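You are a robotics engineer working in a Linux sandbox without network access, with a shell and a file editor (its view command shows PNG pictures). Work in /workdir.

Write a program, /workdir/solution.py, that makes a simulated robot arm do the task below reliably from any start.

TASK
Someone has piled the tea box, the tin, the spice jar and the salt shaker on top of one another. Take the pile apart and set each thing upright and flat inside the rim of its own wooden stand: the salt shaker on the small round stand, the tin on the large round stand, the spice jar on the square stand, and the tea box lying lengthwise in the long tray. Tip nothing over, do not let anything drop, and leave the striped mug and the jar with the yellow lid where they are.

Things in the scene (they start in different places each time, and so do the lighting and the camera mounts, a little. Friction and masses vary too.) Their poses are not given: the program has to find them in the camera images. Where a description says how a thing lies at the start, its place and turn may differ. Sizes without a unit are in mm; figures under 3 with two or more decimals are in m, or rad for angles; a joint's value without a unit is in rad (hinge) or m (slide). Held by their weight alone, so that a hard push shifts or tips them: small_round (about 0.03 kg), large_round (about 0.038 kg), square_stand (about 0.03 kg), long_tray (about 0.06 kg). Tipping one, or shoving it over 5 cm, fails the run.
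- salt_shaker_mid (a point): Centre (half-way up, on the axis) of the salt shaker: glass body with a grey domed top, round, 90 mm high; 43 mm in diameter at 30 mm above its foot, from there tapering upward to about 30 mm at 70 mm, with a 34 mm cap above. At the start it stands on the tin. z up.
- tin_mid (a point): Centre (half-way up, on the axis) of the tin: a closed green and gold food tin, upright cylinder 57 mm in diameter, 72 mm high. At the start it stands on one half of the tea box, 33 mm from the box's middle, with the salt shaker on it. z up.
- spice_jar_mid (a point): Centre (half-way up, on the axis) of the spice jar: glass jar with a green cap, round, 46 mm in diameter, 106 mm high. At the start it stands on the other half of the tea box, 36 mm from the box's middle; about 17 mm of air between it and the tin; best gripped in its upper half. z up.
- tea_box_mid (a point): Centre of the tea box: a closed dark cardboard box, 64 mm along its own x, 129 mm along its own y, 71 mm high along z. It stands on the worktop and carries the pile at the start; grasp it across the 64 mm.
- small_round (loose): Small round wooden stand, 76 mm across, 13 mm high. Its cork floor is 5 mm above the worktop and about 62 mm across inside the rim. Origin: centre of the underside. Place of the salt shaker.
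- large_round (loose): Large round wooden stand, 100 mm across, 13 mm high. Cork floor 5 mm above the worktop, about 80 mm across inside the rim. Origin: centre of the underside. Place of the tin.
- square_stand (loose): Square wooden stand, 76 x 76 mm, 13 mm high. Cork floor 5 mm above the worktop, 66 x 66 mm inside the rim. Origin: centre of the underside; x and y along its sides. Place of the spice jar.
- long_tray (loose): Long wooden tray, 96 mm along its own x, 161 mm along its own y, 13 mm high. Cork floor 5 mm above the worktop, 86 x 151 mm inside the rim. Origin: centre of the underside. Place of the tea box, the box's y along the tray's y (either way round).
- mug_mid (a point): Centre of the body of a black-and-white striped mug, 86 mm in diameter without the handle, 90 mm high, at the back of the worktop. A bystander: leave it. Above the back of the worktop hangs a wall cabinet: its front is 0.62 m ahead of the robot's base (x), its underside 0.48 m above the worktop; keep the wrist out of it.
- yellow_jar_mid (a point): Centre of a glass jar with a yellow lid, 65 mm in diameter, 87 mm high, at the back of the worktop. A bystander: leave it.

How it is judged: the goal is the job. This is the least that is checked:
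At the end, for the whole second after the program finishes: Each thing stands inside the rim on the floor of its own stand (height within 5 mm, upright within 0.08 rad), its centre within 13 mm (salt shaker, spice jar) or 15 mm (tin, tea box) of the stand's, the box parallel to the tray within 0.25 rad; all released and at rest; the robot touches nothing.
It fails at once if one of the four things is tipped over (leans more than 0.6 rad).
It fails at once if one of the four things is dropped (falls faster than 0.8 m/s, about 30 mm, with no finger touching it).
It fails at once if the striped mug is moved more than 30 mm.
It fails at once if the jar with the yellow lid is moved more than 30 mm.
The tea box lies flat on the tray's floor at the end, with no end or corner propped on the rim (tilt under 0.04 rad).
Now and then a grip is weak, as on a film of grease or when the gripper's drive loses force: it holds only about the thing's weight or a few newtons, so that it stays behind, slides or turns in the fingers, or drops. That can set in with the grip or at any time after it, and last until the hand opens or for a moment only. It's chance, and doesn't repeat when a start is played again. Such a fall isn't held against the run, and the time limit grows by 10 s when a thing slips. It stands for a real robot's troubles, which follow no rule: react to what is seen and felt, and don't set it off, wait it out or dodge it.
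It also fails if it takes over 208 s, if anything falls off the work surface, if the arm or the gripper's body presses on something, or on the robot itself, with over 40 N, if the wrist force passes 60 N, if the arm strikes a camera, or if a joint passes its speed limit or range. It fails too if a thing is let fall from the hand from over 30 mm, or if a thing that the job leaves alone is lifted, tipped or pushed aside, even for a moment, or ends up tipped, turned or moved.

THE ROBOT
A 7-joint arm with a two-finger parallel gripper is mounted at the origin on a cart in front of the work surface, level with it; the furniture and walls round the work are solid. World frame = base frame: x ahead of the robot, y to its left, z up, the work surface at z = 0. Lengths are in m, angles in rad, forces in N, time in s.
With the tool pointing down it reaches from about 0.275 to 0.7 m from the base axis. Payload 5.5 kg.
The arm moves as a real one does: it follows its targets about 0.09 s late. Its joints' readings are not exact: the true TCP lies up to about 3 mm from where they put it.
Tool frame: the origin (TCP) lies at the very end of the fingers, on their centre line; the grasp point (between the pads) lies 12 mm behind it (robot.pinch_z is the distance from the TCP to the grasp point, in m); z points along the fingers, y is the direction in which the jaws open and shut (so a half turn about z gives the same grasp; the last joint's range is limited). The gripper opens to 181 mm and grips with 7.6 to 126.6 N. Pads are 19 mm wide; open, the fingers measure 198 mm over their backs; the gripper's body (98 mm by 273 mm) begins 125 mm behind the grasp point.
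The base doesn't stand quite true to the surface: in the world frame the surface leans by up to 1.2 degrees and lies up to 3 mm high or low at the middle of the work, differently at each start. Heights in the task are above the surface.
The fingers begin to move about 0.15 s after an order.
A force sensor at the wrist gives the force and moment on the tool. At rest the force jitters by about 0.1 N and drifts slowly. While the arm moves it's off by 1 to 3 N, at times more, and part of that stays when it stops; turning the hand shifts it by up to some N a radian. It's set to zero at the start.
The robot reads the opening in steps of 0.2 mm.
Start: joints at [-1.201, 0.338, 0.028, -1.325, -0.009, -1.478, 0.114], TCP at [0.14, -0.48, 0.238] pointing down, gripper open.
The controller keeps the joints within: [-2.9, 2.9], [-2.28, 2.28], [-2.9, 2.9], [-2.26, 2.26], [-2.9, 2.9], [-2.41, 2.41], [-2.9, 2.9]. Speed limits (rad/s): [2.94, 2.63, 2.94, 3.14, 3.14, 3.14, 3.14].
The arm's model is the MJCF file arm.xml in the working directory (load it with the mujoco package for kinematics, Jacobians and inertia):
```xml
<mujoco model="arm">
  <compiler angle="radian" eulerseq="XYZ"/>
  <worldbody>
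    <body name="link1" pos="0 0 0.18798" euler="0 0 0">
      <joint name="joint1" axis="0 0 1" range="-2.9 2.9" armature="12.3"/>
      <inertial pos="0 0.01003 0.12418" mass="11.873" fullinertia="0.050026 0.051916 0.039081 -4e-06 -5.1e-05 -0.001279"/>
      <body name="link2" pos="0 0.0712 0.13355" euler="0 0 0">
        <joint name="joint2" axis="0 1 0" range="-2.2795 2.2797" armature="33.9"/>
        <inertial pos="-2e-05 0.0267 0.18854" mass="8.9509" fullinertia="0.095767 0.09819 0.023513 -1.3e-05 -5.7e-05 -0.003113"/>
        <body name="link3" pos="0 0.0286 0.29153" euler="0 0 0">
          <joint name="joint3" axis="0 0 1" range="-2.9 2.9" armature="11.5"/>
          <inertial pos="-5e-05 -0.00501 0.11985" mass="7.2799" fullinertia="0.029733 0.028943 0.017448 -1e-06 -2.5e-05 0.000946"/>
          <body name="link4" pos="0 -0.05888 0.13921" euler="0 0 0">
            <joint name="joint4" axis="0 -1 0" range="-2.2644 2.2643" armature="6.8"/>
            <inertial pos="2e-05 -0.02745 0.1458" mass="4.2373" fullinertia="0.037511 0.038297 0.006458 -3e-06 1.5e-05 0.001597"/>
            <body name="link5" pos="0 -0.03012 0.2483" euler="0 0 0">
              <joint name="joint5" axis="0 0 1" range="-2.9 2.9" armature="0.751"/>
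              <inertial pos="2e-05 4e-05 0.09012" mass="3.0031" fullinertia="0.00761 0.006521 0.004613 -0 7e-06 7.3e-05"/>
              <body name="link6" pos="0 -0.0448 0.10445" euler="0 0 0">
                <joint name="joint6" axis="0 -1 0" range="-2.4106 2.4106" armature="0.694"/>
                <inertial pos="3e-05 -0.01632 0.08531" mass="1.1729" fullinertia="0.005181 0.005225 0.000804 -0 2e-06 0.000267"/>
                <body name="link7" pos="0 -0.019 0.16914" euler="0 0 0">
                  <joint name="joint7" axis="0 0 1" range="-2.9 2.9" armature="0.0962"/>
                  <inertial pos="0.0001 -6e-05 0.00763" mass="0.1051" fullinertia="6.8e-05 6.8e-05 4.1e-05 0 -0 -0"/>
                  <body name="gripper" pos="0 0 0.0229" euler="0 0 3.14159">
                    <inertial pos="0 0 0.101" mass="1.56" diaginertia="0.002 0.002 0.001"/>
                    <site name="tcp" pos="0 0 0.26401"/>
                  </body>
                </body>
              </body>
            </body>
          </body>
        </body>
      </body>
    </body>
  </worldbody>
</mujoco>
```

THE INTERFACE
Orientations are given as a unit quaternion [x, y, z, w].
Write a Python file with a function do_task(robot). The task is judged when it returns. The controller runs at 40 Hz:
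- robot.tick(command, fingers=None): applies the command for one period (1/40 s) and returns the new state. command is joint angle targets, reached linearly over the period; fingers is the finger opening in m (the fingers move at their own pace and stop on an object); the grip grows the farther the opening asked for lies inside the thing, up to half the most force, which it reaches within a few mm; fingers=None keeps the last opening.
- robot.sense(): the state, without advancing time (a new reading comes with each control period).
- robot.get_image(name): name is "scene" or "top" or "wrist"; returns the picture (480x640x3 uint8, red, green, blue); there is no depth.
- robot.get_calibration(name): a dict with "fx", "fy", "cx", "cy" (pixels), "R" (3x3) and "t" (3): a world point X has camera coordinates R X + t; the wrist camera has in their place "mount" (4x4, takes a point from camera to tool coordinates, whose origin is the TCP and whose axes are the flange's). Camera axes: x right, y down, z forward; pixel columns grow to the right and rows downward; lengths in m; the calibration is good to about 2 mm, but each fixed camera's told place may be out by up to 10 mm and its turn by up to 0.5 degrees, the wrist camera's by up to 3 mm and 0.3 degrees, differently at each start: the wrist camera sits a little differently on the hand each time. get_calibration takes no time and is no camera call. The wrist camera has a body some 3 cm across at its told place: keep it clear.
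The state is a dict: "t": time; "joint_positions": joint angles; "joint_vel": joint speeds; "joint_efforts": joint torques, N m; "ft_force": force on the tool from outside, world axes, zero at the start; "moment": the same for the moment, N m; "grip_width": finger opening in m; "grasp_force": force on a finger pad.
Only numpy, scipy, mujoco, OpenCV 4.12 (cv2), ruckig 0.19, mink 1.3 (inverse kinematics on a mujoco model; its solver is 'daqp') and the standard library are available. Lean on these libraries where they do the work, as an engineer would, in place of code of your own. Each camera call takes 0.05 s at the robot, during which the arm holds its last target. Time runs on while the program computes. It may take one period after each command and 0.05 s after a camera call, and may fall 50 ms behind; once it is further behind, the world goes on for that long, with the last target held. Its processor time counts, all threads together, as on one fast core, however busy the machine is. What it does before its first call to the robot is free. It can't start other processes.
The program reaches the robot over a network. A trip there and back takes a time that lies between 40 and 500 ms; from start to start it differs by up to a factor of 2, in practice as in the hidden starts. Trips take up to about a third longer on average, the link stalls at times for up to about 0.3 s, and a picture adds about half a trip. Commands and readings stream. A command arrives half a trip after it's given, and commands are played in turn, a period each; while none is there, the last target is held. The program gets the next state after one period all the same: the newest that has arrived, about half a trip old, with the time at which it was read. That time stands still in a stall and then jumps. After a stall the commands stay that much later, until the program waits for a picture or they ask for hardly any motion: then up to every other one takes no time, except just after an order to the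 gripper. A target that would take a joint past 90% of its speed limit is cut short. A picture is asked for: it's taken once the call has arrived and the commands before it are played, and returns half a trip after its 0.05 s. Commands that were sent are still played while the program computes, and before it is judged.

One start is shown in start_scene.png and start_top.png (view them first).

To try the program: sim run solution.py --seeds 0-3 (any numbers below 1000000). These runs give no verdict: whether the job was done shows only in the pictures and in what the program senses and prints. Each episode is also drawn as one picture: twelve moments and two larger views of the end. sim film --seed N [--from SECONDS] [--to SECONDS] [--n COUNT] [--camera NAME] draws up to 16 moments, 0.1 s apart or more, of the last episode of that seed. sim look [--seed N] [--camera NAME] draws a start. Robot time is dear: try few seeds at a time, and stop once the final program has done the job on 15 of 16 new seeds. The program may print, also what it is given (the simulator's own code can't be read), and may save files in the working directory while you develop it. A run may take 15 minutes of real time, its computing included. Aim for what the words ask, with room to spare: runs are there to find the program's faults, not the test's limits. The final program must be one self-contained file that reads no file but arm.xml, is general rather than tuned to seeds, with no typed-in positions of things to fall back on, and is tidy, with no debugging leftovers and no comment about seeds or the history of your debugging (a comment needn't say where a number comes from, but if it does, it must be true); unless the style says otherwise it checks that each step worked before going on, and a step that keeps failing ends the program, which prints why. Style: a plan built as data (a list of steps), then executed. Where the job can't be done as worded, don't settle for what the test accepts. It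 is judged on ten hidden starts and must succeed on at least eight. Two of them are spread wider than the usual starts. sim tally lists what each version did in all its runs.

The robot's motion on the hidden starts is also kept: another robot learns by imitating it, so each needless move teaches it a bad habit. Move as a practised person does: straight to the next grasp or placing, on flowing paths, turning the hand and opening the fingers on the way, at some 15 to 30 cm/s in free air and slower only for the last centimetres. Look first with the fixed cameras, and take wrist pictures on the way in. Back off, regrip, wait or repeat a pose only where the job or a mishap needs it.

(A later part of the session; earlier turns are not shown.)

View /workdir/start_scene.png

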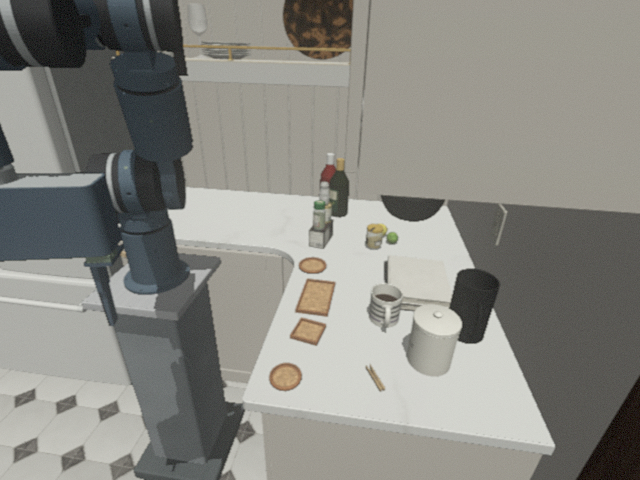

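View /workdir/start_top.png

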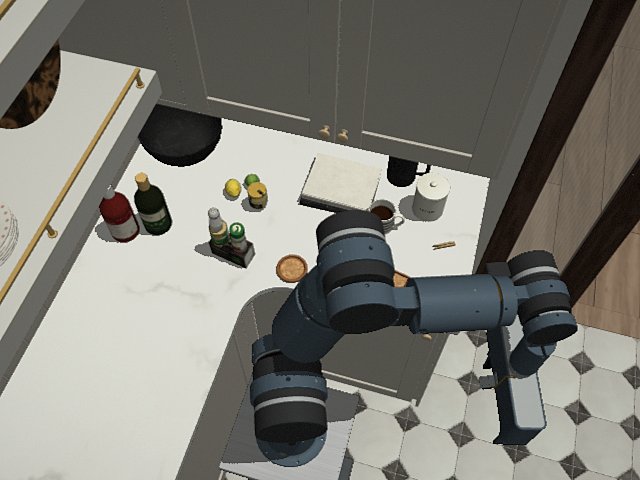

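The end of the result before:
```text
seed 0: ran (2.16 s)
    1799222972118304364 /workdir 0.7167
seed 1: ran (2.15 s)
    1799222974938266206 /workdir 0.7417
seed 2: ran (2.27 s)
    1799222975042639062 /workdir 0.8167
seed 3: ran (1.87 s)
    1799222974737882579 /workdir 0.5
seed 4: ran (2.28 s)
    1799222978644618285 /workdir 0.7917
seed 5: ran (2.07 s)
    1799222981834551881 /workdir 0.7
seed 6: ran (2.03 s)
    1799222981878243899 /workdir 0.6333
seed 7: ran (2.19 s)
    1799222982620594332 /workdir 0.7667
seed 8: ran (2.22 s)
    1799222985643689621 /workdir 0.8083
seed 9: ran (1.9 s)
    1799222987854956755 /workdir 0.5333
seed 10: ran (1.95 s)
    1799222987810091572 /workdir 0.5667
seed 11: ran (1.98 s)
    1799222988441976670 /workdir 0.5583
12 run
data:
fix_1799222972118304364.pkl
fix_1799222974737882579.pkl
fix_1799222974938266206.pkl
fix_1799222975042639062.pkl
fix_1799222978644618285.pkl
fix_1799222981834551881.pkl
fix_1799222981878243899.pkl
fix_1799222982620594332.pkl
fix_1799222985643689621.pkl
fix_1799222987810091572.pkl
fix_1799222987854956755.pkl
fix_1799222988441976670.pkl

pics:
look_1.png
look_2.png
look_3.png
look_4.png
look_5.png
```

```bash
cd /workdir; i=0; for n in 2118304364 4938266206 5042639062 4737882579 8644618285; do mv data/fix_179922297$n.pkl data/fix_s$i.pkl; i=$((i+1)); done; for n in 1834551881 1878243899 2620594332 5643689621 7854956755 7810091572 8441976670; do mv data/fix_179922298$n.pkl data/fix_s$i.pkl; i=$((i+1)); done
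cat > dev/ortho.py <<E
import pickle,numpy as np,cv2
def ortho(im,c,z=0,res=0.002):
    xs=np.arange(0.9,0.1,-res); ys=np.arange(0.85,-0.6,-res)
    X,Y=np.meshgrid(xs,ys,indexing='ij')
    P=np.stack([X,Y,0*X+z],-1)@c['R'].T+c['t']
    o=cv2.remap(im,(c['fx']*P[...,0]/P[...,2]+c['cx']).astype('f4'),(c['fy']*P[...,1]/P[...,2]+c['cy']).astype('f4'),cv2.INTER_LINEAR)[...,::-1].copy()
    for x in np.arange(.2,.9,.1):
        for y in np.arange(-.5,.81,.1):
            cv2.circle(o,(int((0.85-y)/res),int((.9-x)/res)),3 if abs(y)<.01 or abs(x-.4)<.01 else 1,(255,0,0),-1)
    return o
rows=[]
for s in (0,4,6,9):
    d=pickle.load(open(f'data/fix_s{s}.pkl','rb'))
    rows.append(np.hstack([ortho(*d[k]) for k in('scene','top')]))
    for k in('scene','top'): print(-d[k][1]['R'].T@d[k][1]['t'], d[k][1]['fx'])
    print(d['wcal']['mount'][:3,3],d['wcal']['fx'])
cv2.imwrite('dev/o.png',np.vstack(rows))
import mujoco
m=mujoco.MjModel.from_xml_path('arm.xml');d=mujoco.MjData(m);d.qpos[:]=[-1.201, 0.338, 0.028, -1.325, -0.009, -1.478, 0.114];mujoco.mj_forward(m,d);print(d.site_xpos,d.site_xmat.reshape(3,3),d.xpos)
E
python dev/ortho.py
```

View /workdir/dev/o.png

```text
[ 0.64385328 -0.89516314  0.63326311] 353.6571259794447
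[-0.45291487 -0.22554381  1.81885059] 656.5765016496213
[ 0.08144458  0.00854889 -0.24377647] 491.18506091179023
[ 0.6624705  -0.86059161  0.67054259] 353.6571259794447
[-0.43440305 -0.21043851  1.82201443] 656.5765016496213
[ 0.08144371  0.00854922 -0.24377437] 491.18506091179023
[ 0.67179626 -0.8591258   0.66362448] 353.6571259794447
[-0.44766358 -0.24153214  1.85689013] 656.5765016496213
[ 0.08144492  0.00854808 -0.24377498] 491.18506091179023
[ 0.64635686 -0.84911693  0.6447974 ] 353.6571259794447
[-0.45508958 -0.20675673  1.85233637] 656.5765016496213
[ 0.08144475  0.00854644 -0.24376889] 491.18506091179023
[[ 0.13983802 -0.48029806  0.23856768]] [[ 2.79278589e-01 -9.60209945e-01  5.74963659e-04]
 [-9.60209878e-01 -2.79278892e-01 -5.38841926e-04]
 [ 6.77976590e-04 -4.01598773e-04 -9.99999690e-01]] [[ 0.          0.          0.        ]
 [ 0.          0.          0.18798   ]
 [ 0.06638695  0.0257335   0.32153   ]
 [ 0.12799321 -0.05406644  0.59656516]
 [ 0.09036122 -0.11983051  0.72735201]
 [ 0.15819117 -0.35946591  0.70424194]
 [ 0.15709778 -0.4727052   0.69462366]
 [ 0.13967305 -0.48014346  0.52547759]
 [ 0.13968622 -0.4801558   0.5025776 ]]
```

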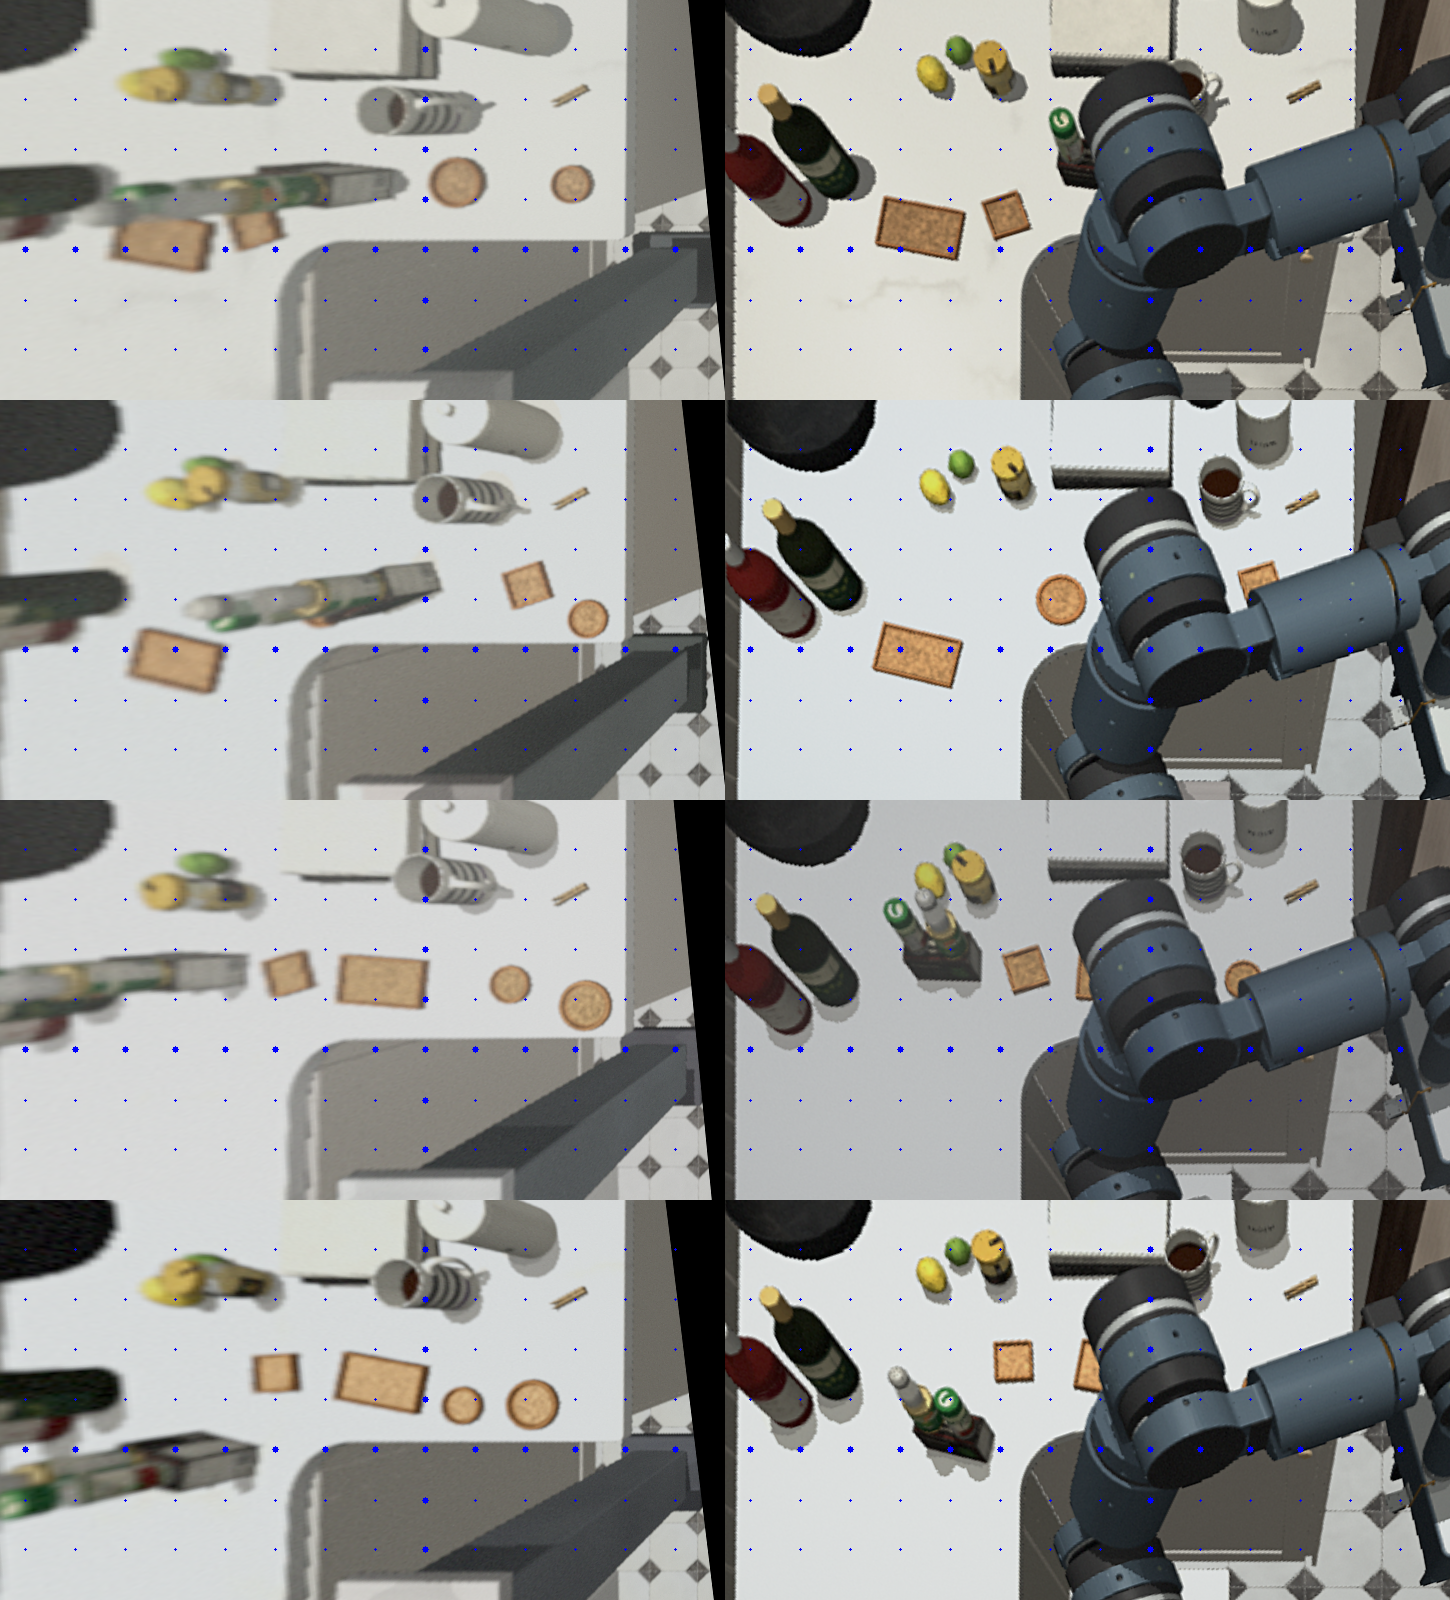

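```bash
cd /workdir; cat > dev/armov.py <<E
import pickle,numpy as np,cv2,mujoco
m=mujoco.MjModel.from_xml_path('arm.xml');D=mujoco.MjData(m);D.qpos[:]=[-1.201, 0.338, 0.028, -1.325, -0.009, -1.478, 0.114];mujoco.mj_forward(m,D)
d=pickle.load(open('data/fix_s4.pkl','rb'))
outs=[]
for k,(x0,y0,w,h,S) in (('top',(280,190,320,280,4)),('scene',(0,0,240,280,4))):
    im,c=d[k]; o=cv2.resize((255*(im[y0:y0+h,x0:x0+w,::-1]/255.)**.6).astype('u1'),None,fx=S,fy=S,interpolation=cv2.INTER_CUBIC)
    def pr(p):
        P=c['R']@p+c['t']; return (int((c['fx']*P[0]/P[2]+c['cx']-x0+.5)*S),int((c['fy']*P[1]/P[2]+c['cy']-y0+.5)*S)),c['fx']/P[2]*S
    for b in range(3,9):
        u,s=pr(D.xpos[b]); cv2.circle(o,u,3,(0,0,255),-1); cv2.putText(o,str(b),u,0,.6,(0,255,255)); cv2.circle(o,u,int(s*.05),(0,255,0),1)
    R=D.site_xmat[0].reshape(3,3);p=D.site_xpos[0]
    for z in(-.137,-.23):
        pts=[pr(p+R@[a*.049,b*.1365,z])[0] for a,b in((1,1),(1,-1),(-1,-1),(-1,1))]; cv2.polylines(o,[np.array(pts)],True,(255,0,255))
    cv2.circle(o,pr(p+R@d['wcal']['mount'][:3,3])[0],4,(255,255,0),-1)
    outs.append(o)
cv2.imwrite('dev/o.png',np.hstack(outs))
E
python dev/armov.py
```

View /workdir/dev/o.png

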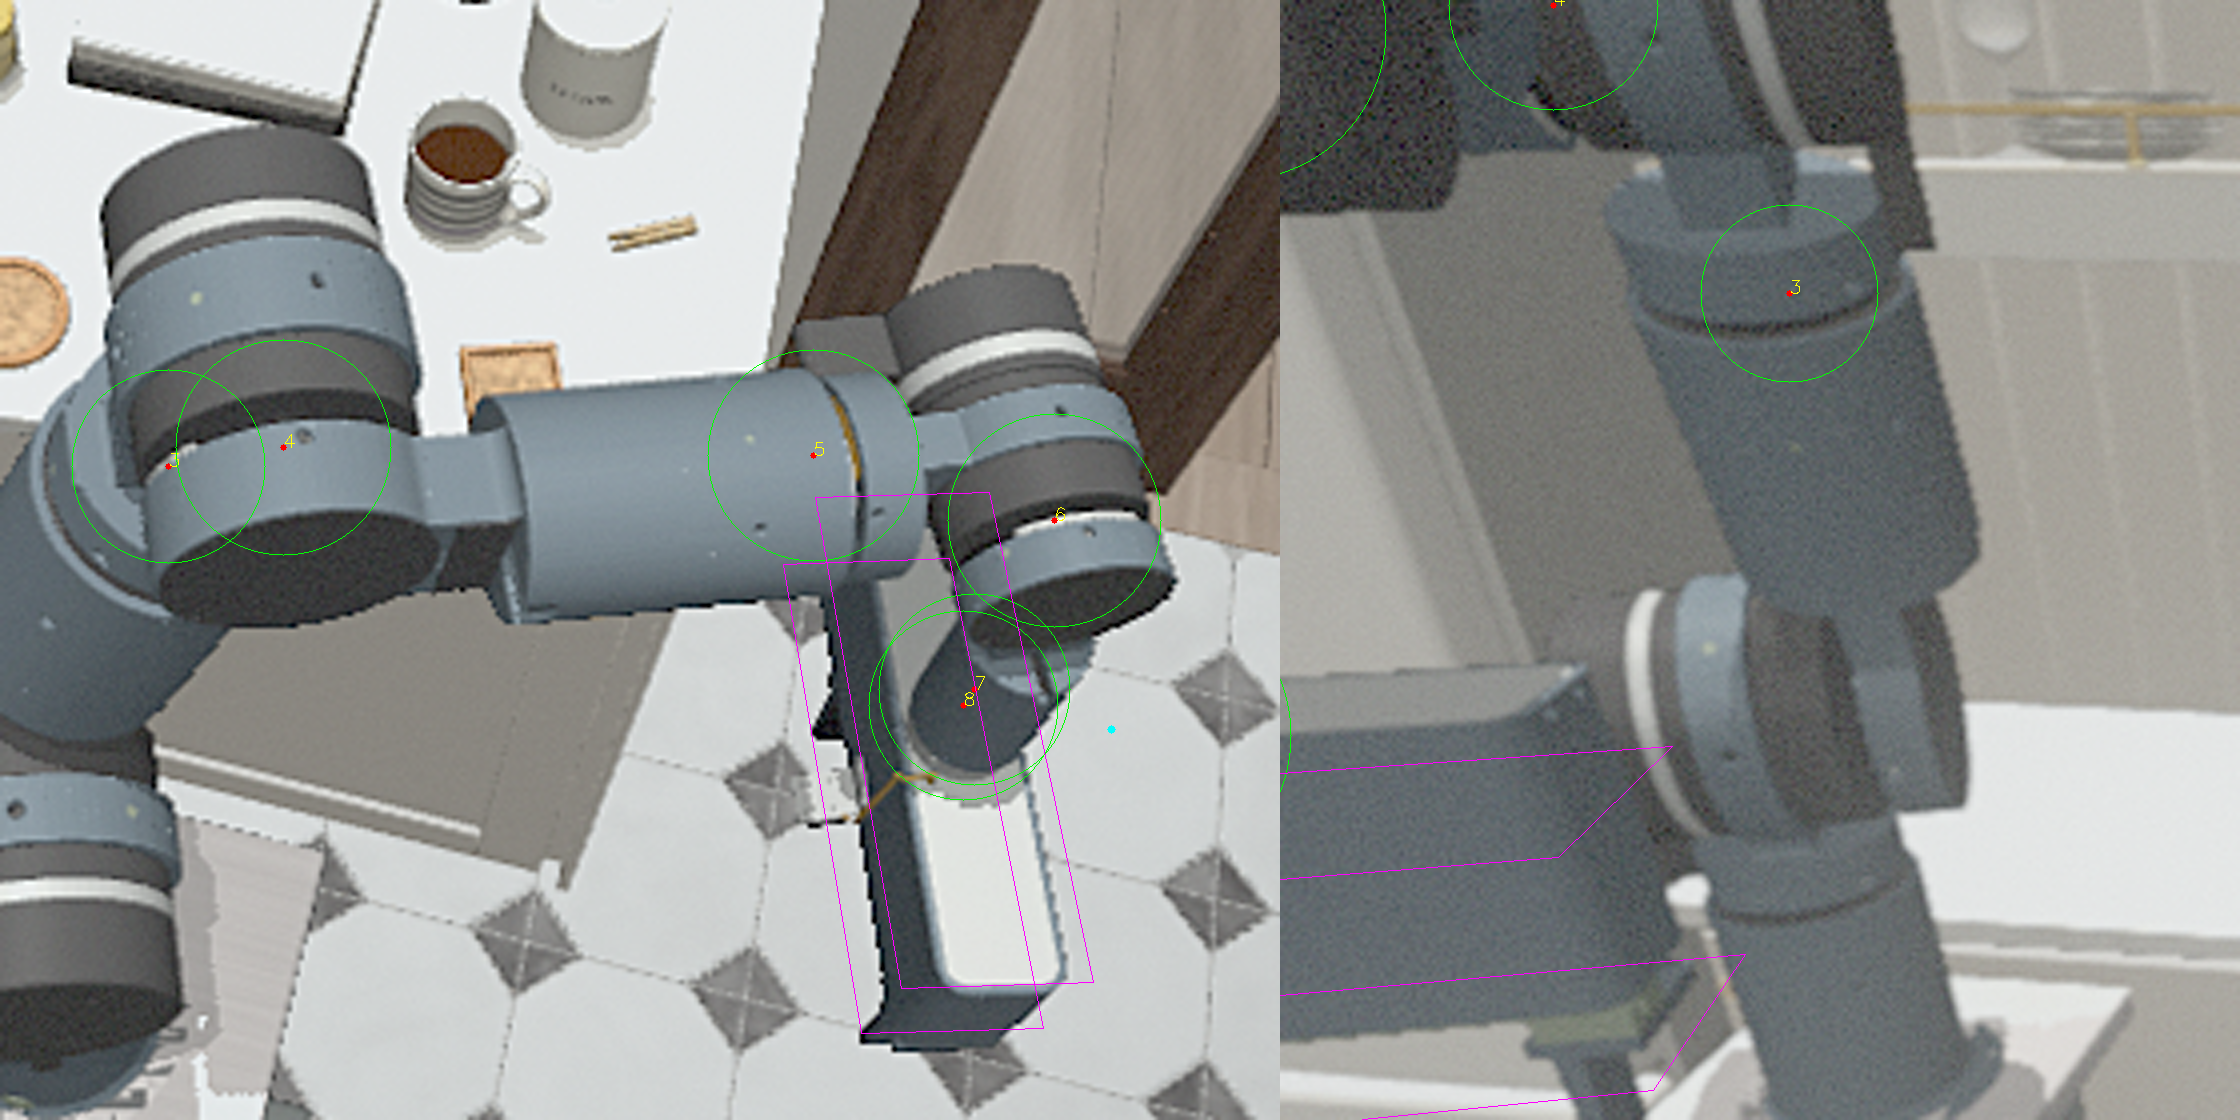

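```bash
cd /workdir; cat > dev/base.py <<'E'
import numpy as np, pickle, os, time, mujoco, mink
from scipy.spatial.transform import Rotation as Ro
M=mujoco.MjModel.from_xml_path('arm.xml')
def rot(yaw,tilt):
    return Ro.from_euler('ZY',[yaw,-tilt]).as_matrix()@np.diag([1.,-1,-1])
class A:
    def __init__(s,robot):
        s.r=robot; s.c=mink.Configuration(M); s.ft=mink.FrameTask('tcp','site',1.,1.); s.pt=mink.PostureTask(M,[0,0,.05,0,0,0,0]); s.pt.set_target(np.zeros(7))
        s.st=robot.sense(); s.c.update(s.st['joint_positions']); T=s.c.get_transform_frame_to_world('tcp','site').as_matrix()
        s.p=np.r_[T[:3,3],np.arctan2(T[1,0],T[0,0]),0]; s.log=[]; s.pics=[]; s.f=None
    def tick(s,p):
        s.ft.set_target(mink.SE3.from_rotation_and_translation(mink.SO3.from_matrix(rot(*p[3:])),p[:3]))
        for _ in range(2): s.c.integrate_inplace(mink.solve_ik(s.c,[s.ft,s.pt],1.,'daqp',1e-6),1.)
        s.st=s.r.tick(s.c.q.copy(),s.f); s.p=p; s.log.append((p.copy(),s.c.q.copy(),s.f,s.st))
    def go(s,p,v=.2):
        p=np.array(p,float);a=s.p.copy();T=max(np.linalg.norm((p-a)[:3])/v,np.abs(p-a)[3:].max()/.7,.4)*1.5;n=int(T*40)
        for i in range(1,n+1):
            u=i/n; s.tick(a+(p-a)*u**3*(10-15*u+6*u*u))
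    def wait(s,t):
        for _ in range(int(t*40)): s.tick(s.p)
    def pic(s,c='wrist'):
        im=s.r.get_image(c); s.pics.append((c,im,s.r.get_calibration(c),s.r.sense(),s.c.q.copy()))
    def save(s,n):
        pickle.dump((s.pics,s.log),open('/workdir/data/%s.pkl'%n,'wb'))
def ident(robot):
    import glob
    t=robot.get_calibration('top')['t']
    for f in glob.glob('/workdir/data/fix_s*.pkl'):
        if np.allclose(pickle.load(open(f,'rb'))['top'][1]['t'],t): return int(f.split('_s')[1][:-4])
E
cat dev/base.py - > dev/cap2.py <<'E'
def do_task(robot):
    s=ident(robot); a=A(robot); a.pic('scene'); a.pic('top')
    px,py={0:(.53,.13),4:(.53,.04),6:(.555,.42),9:(.41,.40)}[s]
    a.go([.46,-.2,.30,-.2,.26]); a.wait(.2); a.pic()
    a.go([px-.03,py-.15,.30,0,.26]); a.wait(.2); a.pic()
    a.go([px,py,.29,0,.26]); a.wait(.2); a.pic(); a.pic('scene'); a.pic('top')
    a.go([px-.07,py,.28,0,0.0]); a.wait(.2); a.pic()
    a.go([px-.12,py-.05,.28,1.4,0.26]); a.wait(.2); a.pic()
    a.save('sv%d'%s)
E
sim run dev/cap2.py --seeds 4,6; ls pics
```

```text
seed 4: ran (15.55 s)
  peaks (forces smoothed over 0.04 s; joint_speed as a share of its limit): {'wrist_N': 1.72, 'joint_speed': 0.38}
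seed 6: stopped at 9.88 s: the arm or the gripper's body pressed on something with over 40 N (arm wrist1 on shelf_1_c1) (9.88 s)
  peaks (forces smoothed over 0.04 s; joint_speed as a share of its limit): {'wrist_N': 5.31, 'joint_speed': 0.26}
seed 4 drawn, picture: /workdir/pics/film_15_4.png
seed 6 drawn, picture: /workdir/pics/film_15_6.png
2 run
film_15_4.png
film_15_6.png
look_1.png
look_2.png
look_3.png
look_4.png
look_5.png
```

View /workdir/pics/film_15_6.png

```bash
cd /workdir; cat > dev/show.py <<E
import pickle,sys,cv2,numpy as np
pics,log=pickle.load(open(sys.argv[1],'rb'))
ims=[p[1][...,::-1] for p in pics][int(sys.argv[2]):]
while len(ims)%3: ims.append(ims[0]*0)
cv2.imwrite('dev/o.png',np.vstack([np.hstack(ims[i:i+3]) for i in range(0,len(ims),3)]))
E
python dev/show.py data/sv4.pkl 2; ls data
```

View /workdir/dev/o.png

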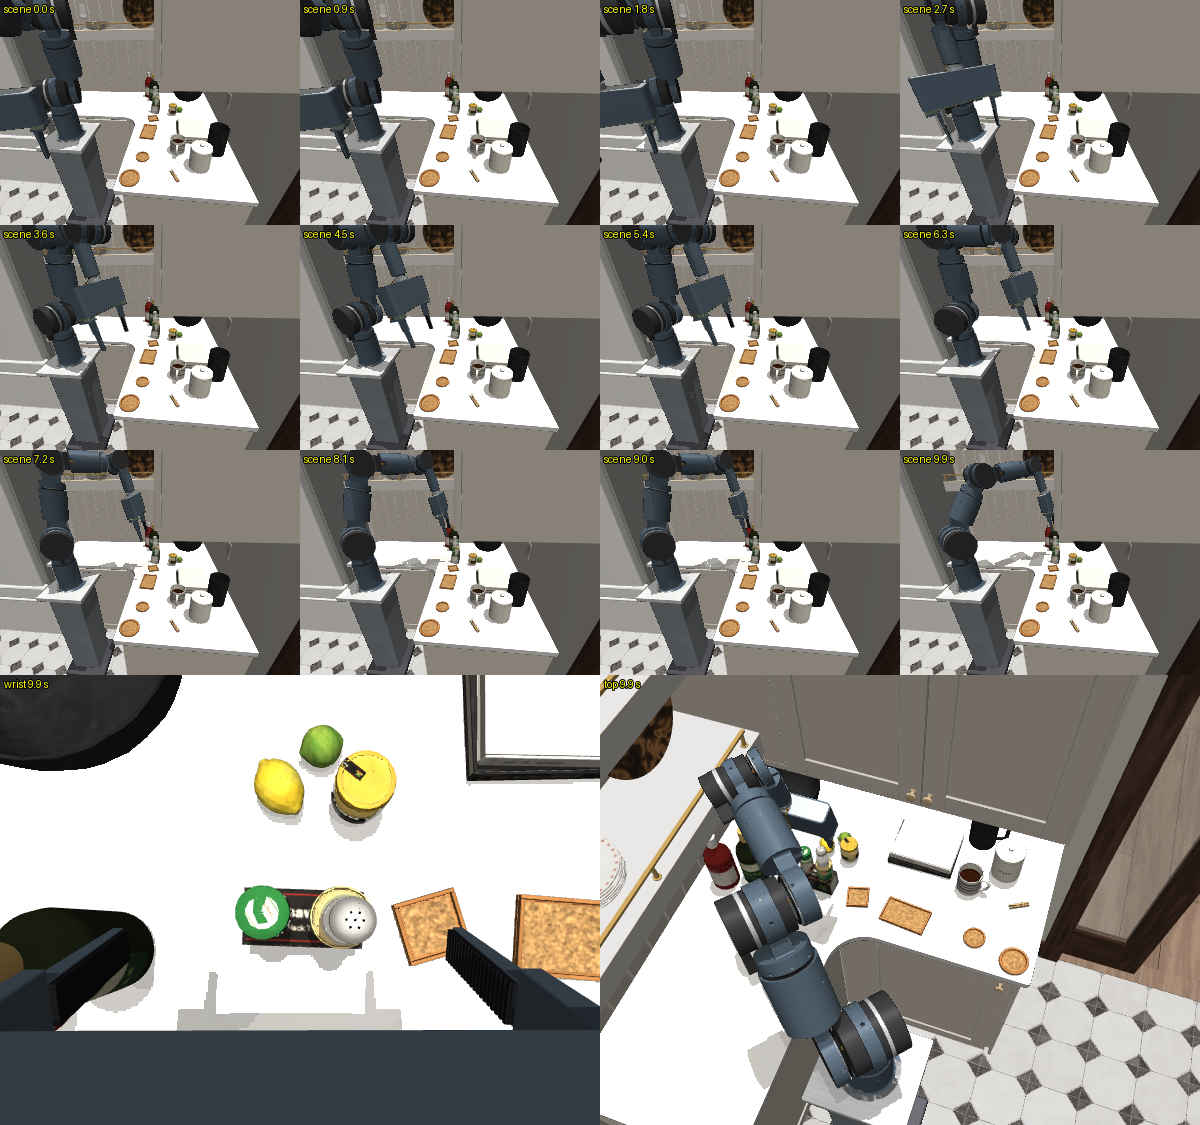

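```text
fix_s0.pkl
fix_s1.pkl
fix_s10.pkl
fix_s11.pkl
fix_s2.pkl
fix_s3.pkl
fix_s4.pkl
fix_s5.pkl
fix_s6.pkl
fix_s7.pkl
fix_s8.pkl
fix_s9.pkl
sv4.pkl
```

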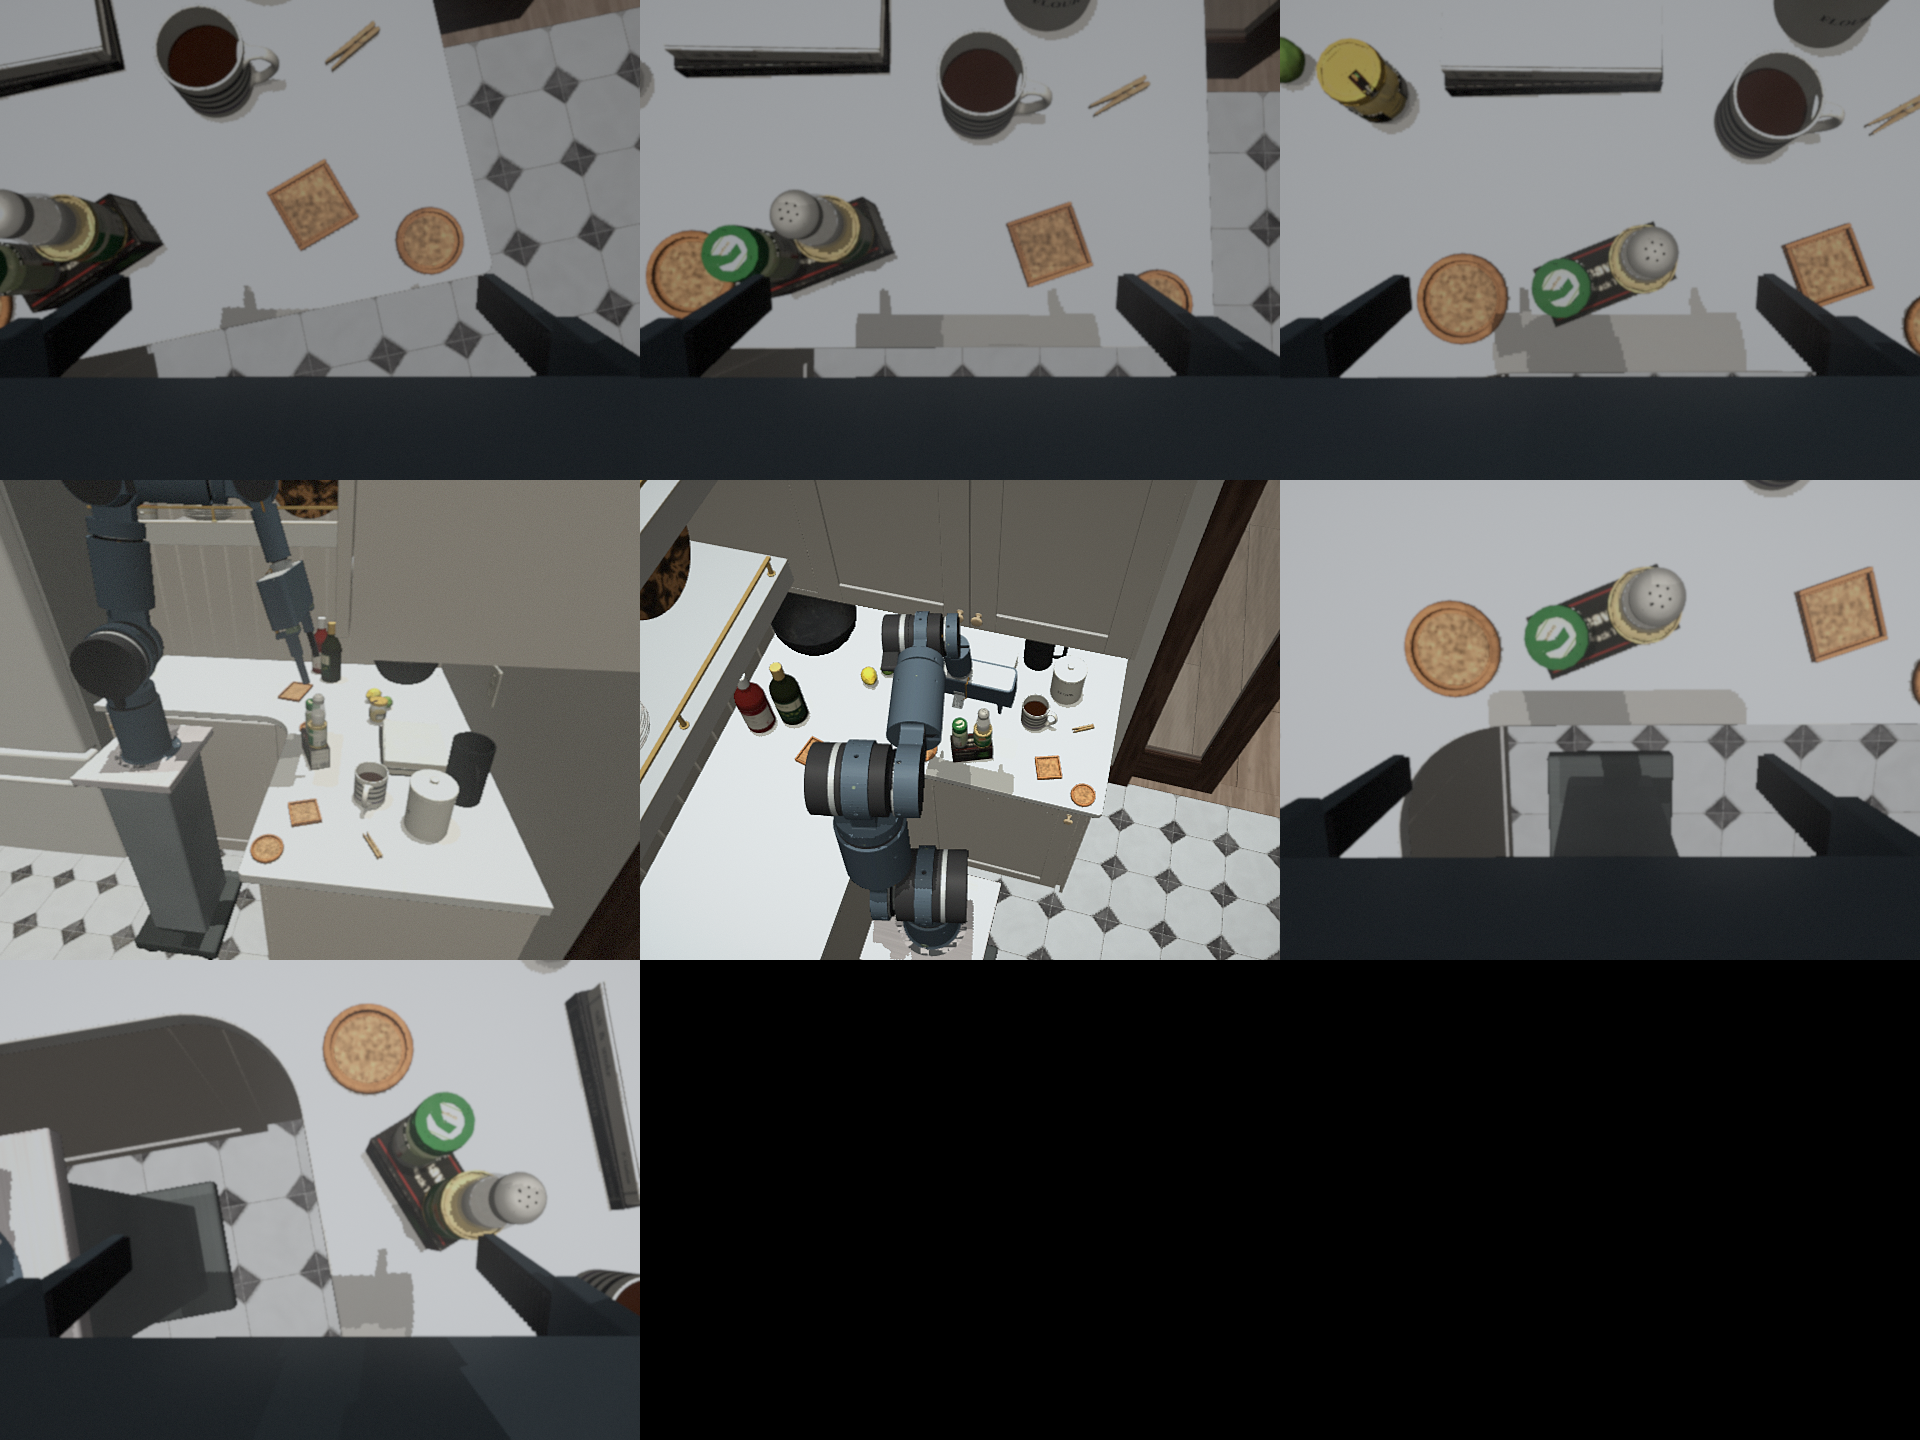

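```bash
cd /workdir; cat > dev/z.py <<E
import pickle,numpy as np,cv2
d=pickle.load(open('data/fix_s2.pkl','rb'))
def crop(k,x0,y0,w,h,S):
    o=cv2.resize((255*(d[k][0][y0:y0+h,x0:x0+w,::-1]/255.)**.7).astype('u1'),None,fx=S,fy=S,interpolation=cv2.INTER_CUBIC)
    for x in range(x0,x0+w,20):
        cv2.putText(o,str(x),((x-x0)*S,12),0,.4,(0,0,255))
        for y in range(y0,y0+h,20): cv2.circle(o,(int((x-x0+.5)*S),int((y-y0+.5)*S)),1,(0,0,255),-1)
    for y in range(y0,y0+h,20): cv2.putText(o,str(y),(0,(y-y0)*S+4),0,.4,(0,0,255))
    return o
cv2.imwrite('dev/o.png',np.hstack([crop('top',0,0,380,300,3),crop('scene',160,0,240,225,4)]))
E
python dev/z.py
```

View /workdir/dev/o.png

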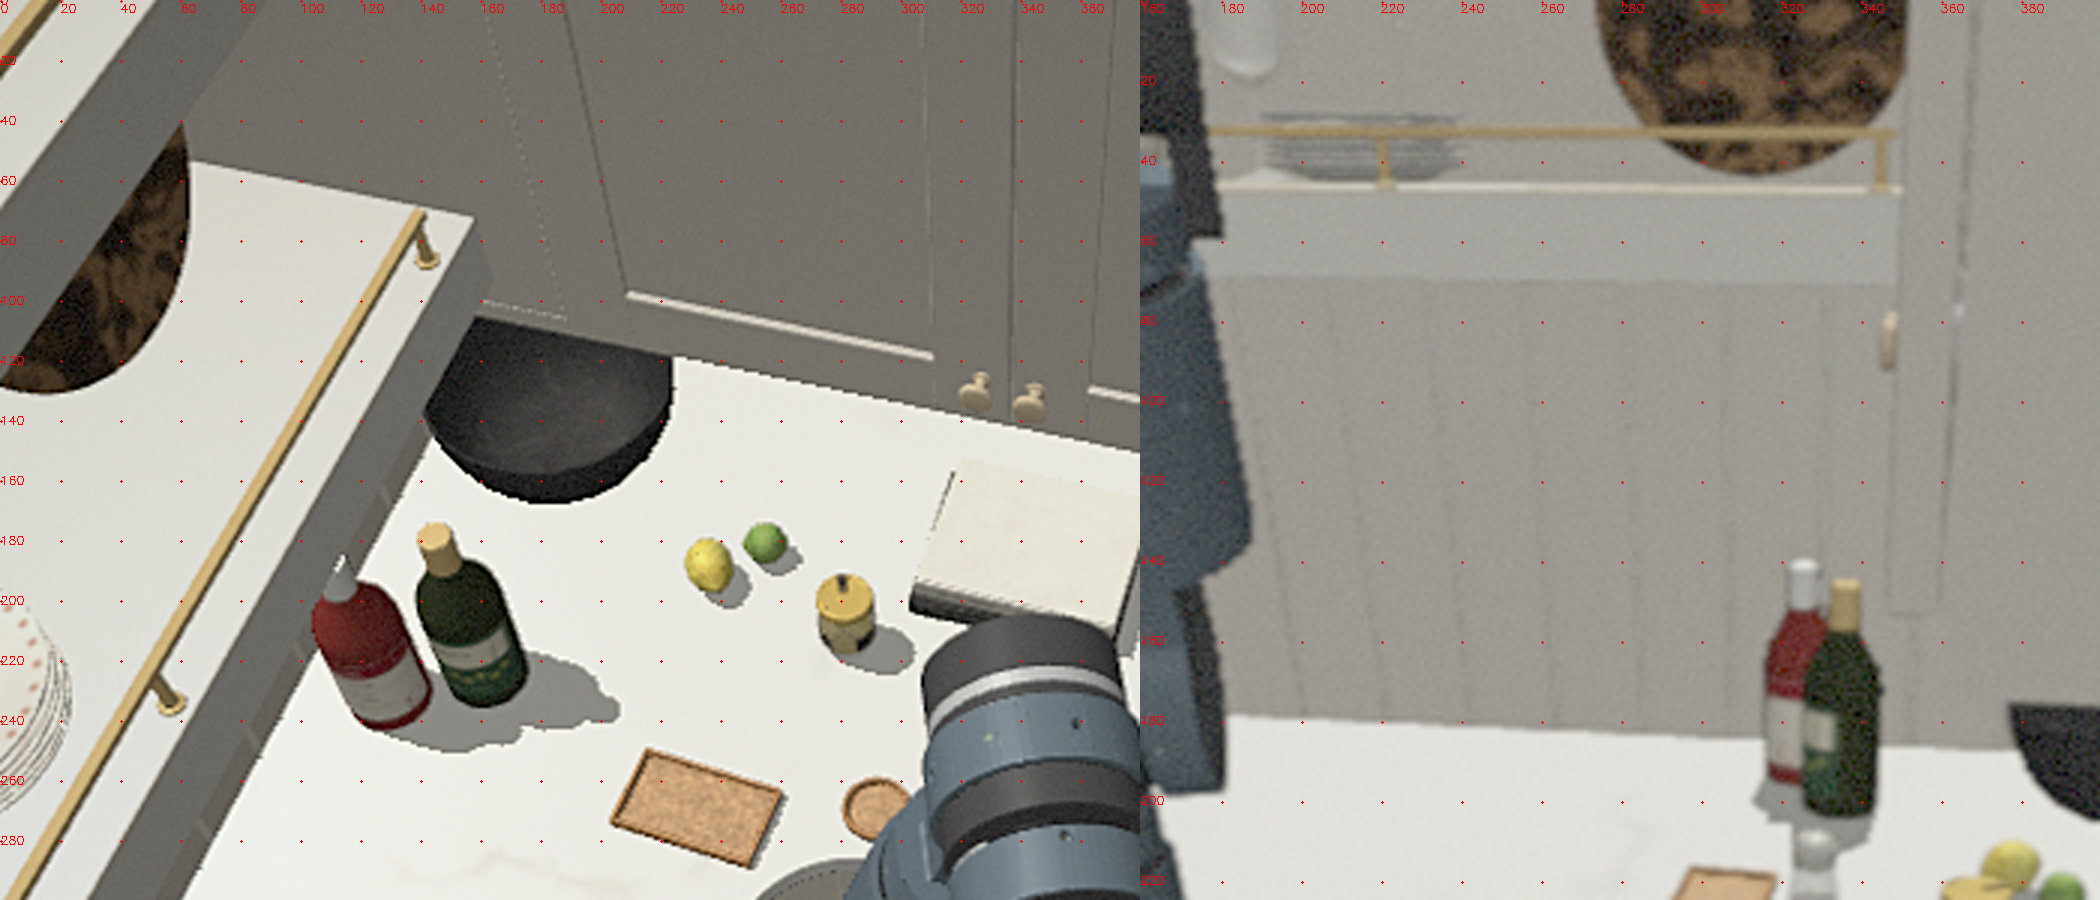

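```bash
cd /workdir; cat > dev/tri.py <<E
import pickle,numpy as np
np.set_printoptions(precision=3,suppress=True)
d=pickle.load(open('data/fix_s2.pkl','rb'))
def ray(k,u,v):
    c=d[k][1]; r=c['R'].T@[(u-c['cx'])/c['fx'],(v-c['cy'])/c['fy'],1]; return -c['R'].T@c['t'],r/np.linalg.norm(r)
def tri(n,a,b):
    o,r=ray('top',a[0]/3-.5,a[1]/3-.5);p,s=ray('scene',(b[0]-1140)/4+160-.5,b[1]/4-.5)
    t=np.linalg.lstsq(np.c_[r,-s],p-o,rcond=None)[0]; print(n,o+r*t[0],p+s*t[1])
tri('post1',(427,261),(1881,188));tri('post2',(171,705),(1385,186));tri('railend',(420,211),(1893,134));tri('shelf corner',(474,218),(1902,194));tri('shelf low',(497,283),(1900,285))
tri('knob',(1028,403),(1888,342));tri('bottle1',(436,537),(1846,582));tri('bottle2',(343,560),(1804,563))
for u,v in((700,360),(1100,443)):
    o,r=ray('top',u/3,v/3);print(o+r*(.48-o[2])/r[2])
for u,v in((140,0),(0,200),(255,5)):
    o,r=ray('top',u/3,v/3);print(o+r*(.56-o[1])/r[1])
E
python dev/tri.py
```

```text
post1 [0.561 0.537 0.655] [0.552 0.537 0.647]
post2 [0.104 0.539 0.651] [0.093 0.535 0.643]
railend [0.573 0.536 0.7  ] [0.56  0.536 0.689]
shelf corner [0.603 0.508 0.671] [0.572 0.507 0.642]
shelf low [0.602 0.505 0.596] [0.574 0.503 0.57 ]
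knob [0.603 0.026 0.573] [0.589 0.025 0.56 ]
bottle1 [0.534 0.619 0.284] [0.525 0.616 0.277]
bottle2 [0.482 0.696 0.286] [0.472 0.693 0.278]
[0.657 0.352 0.48 ]
[ 0.652 -0.029  0.48 ]
[0.399 0.56  1.032]
[0.219 0.56  1.025]
[0.502 0.56  0.95 ]
```

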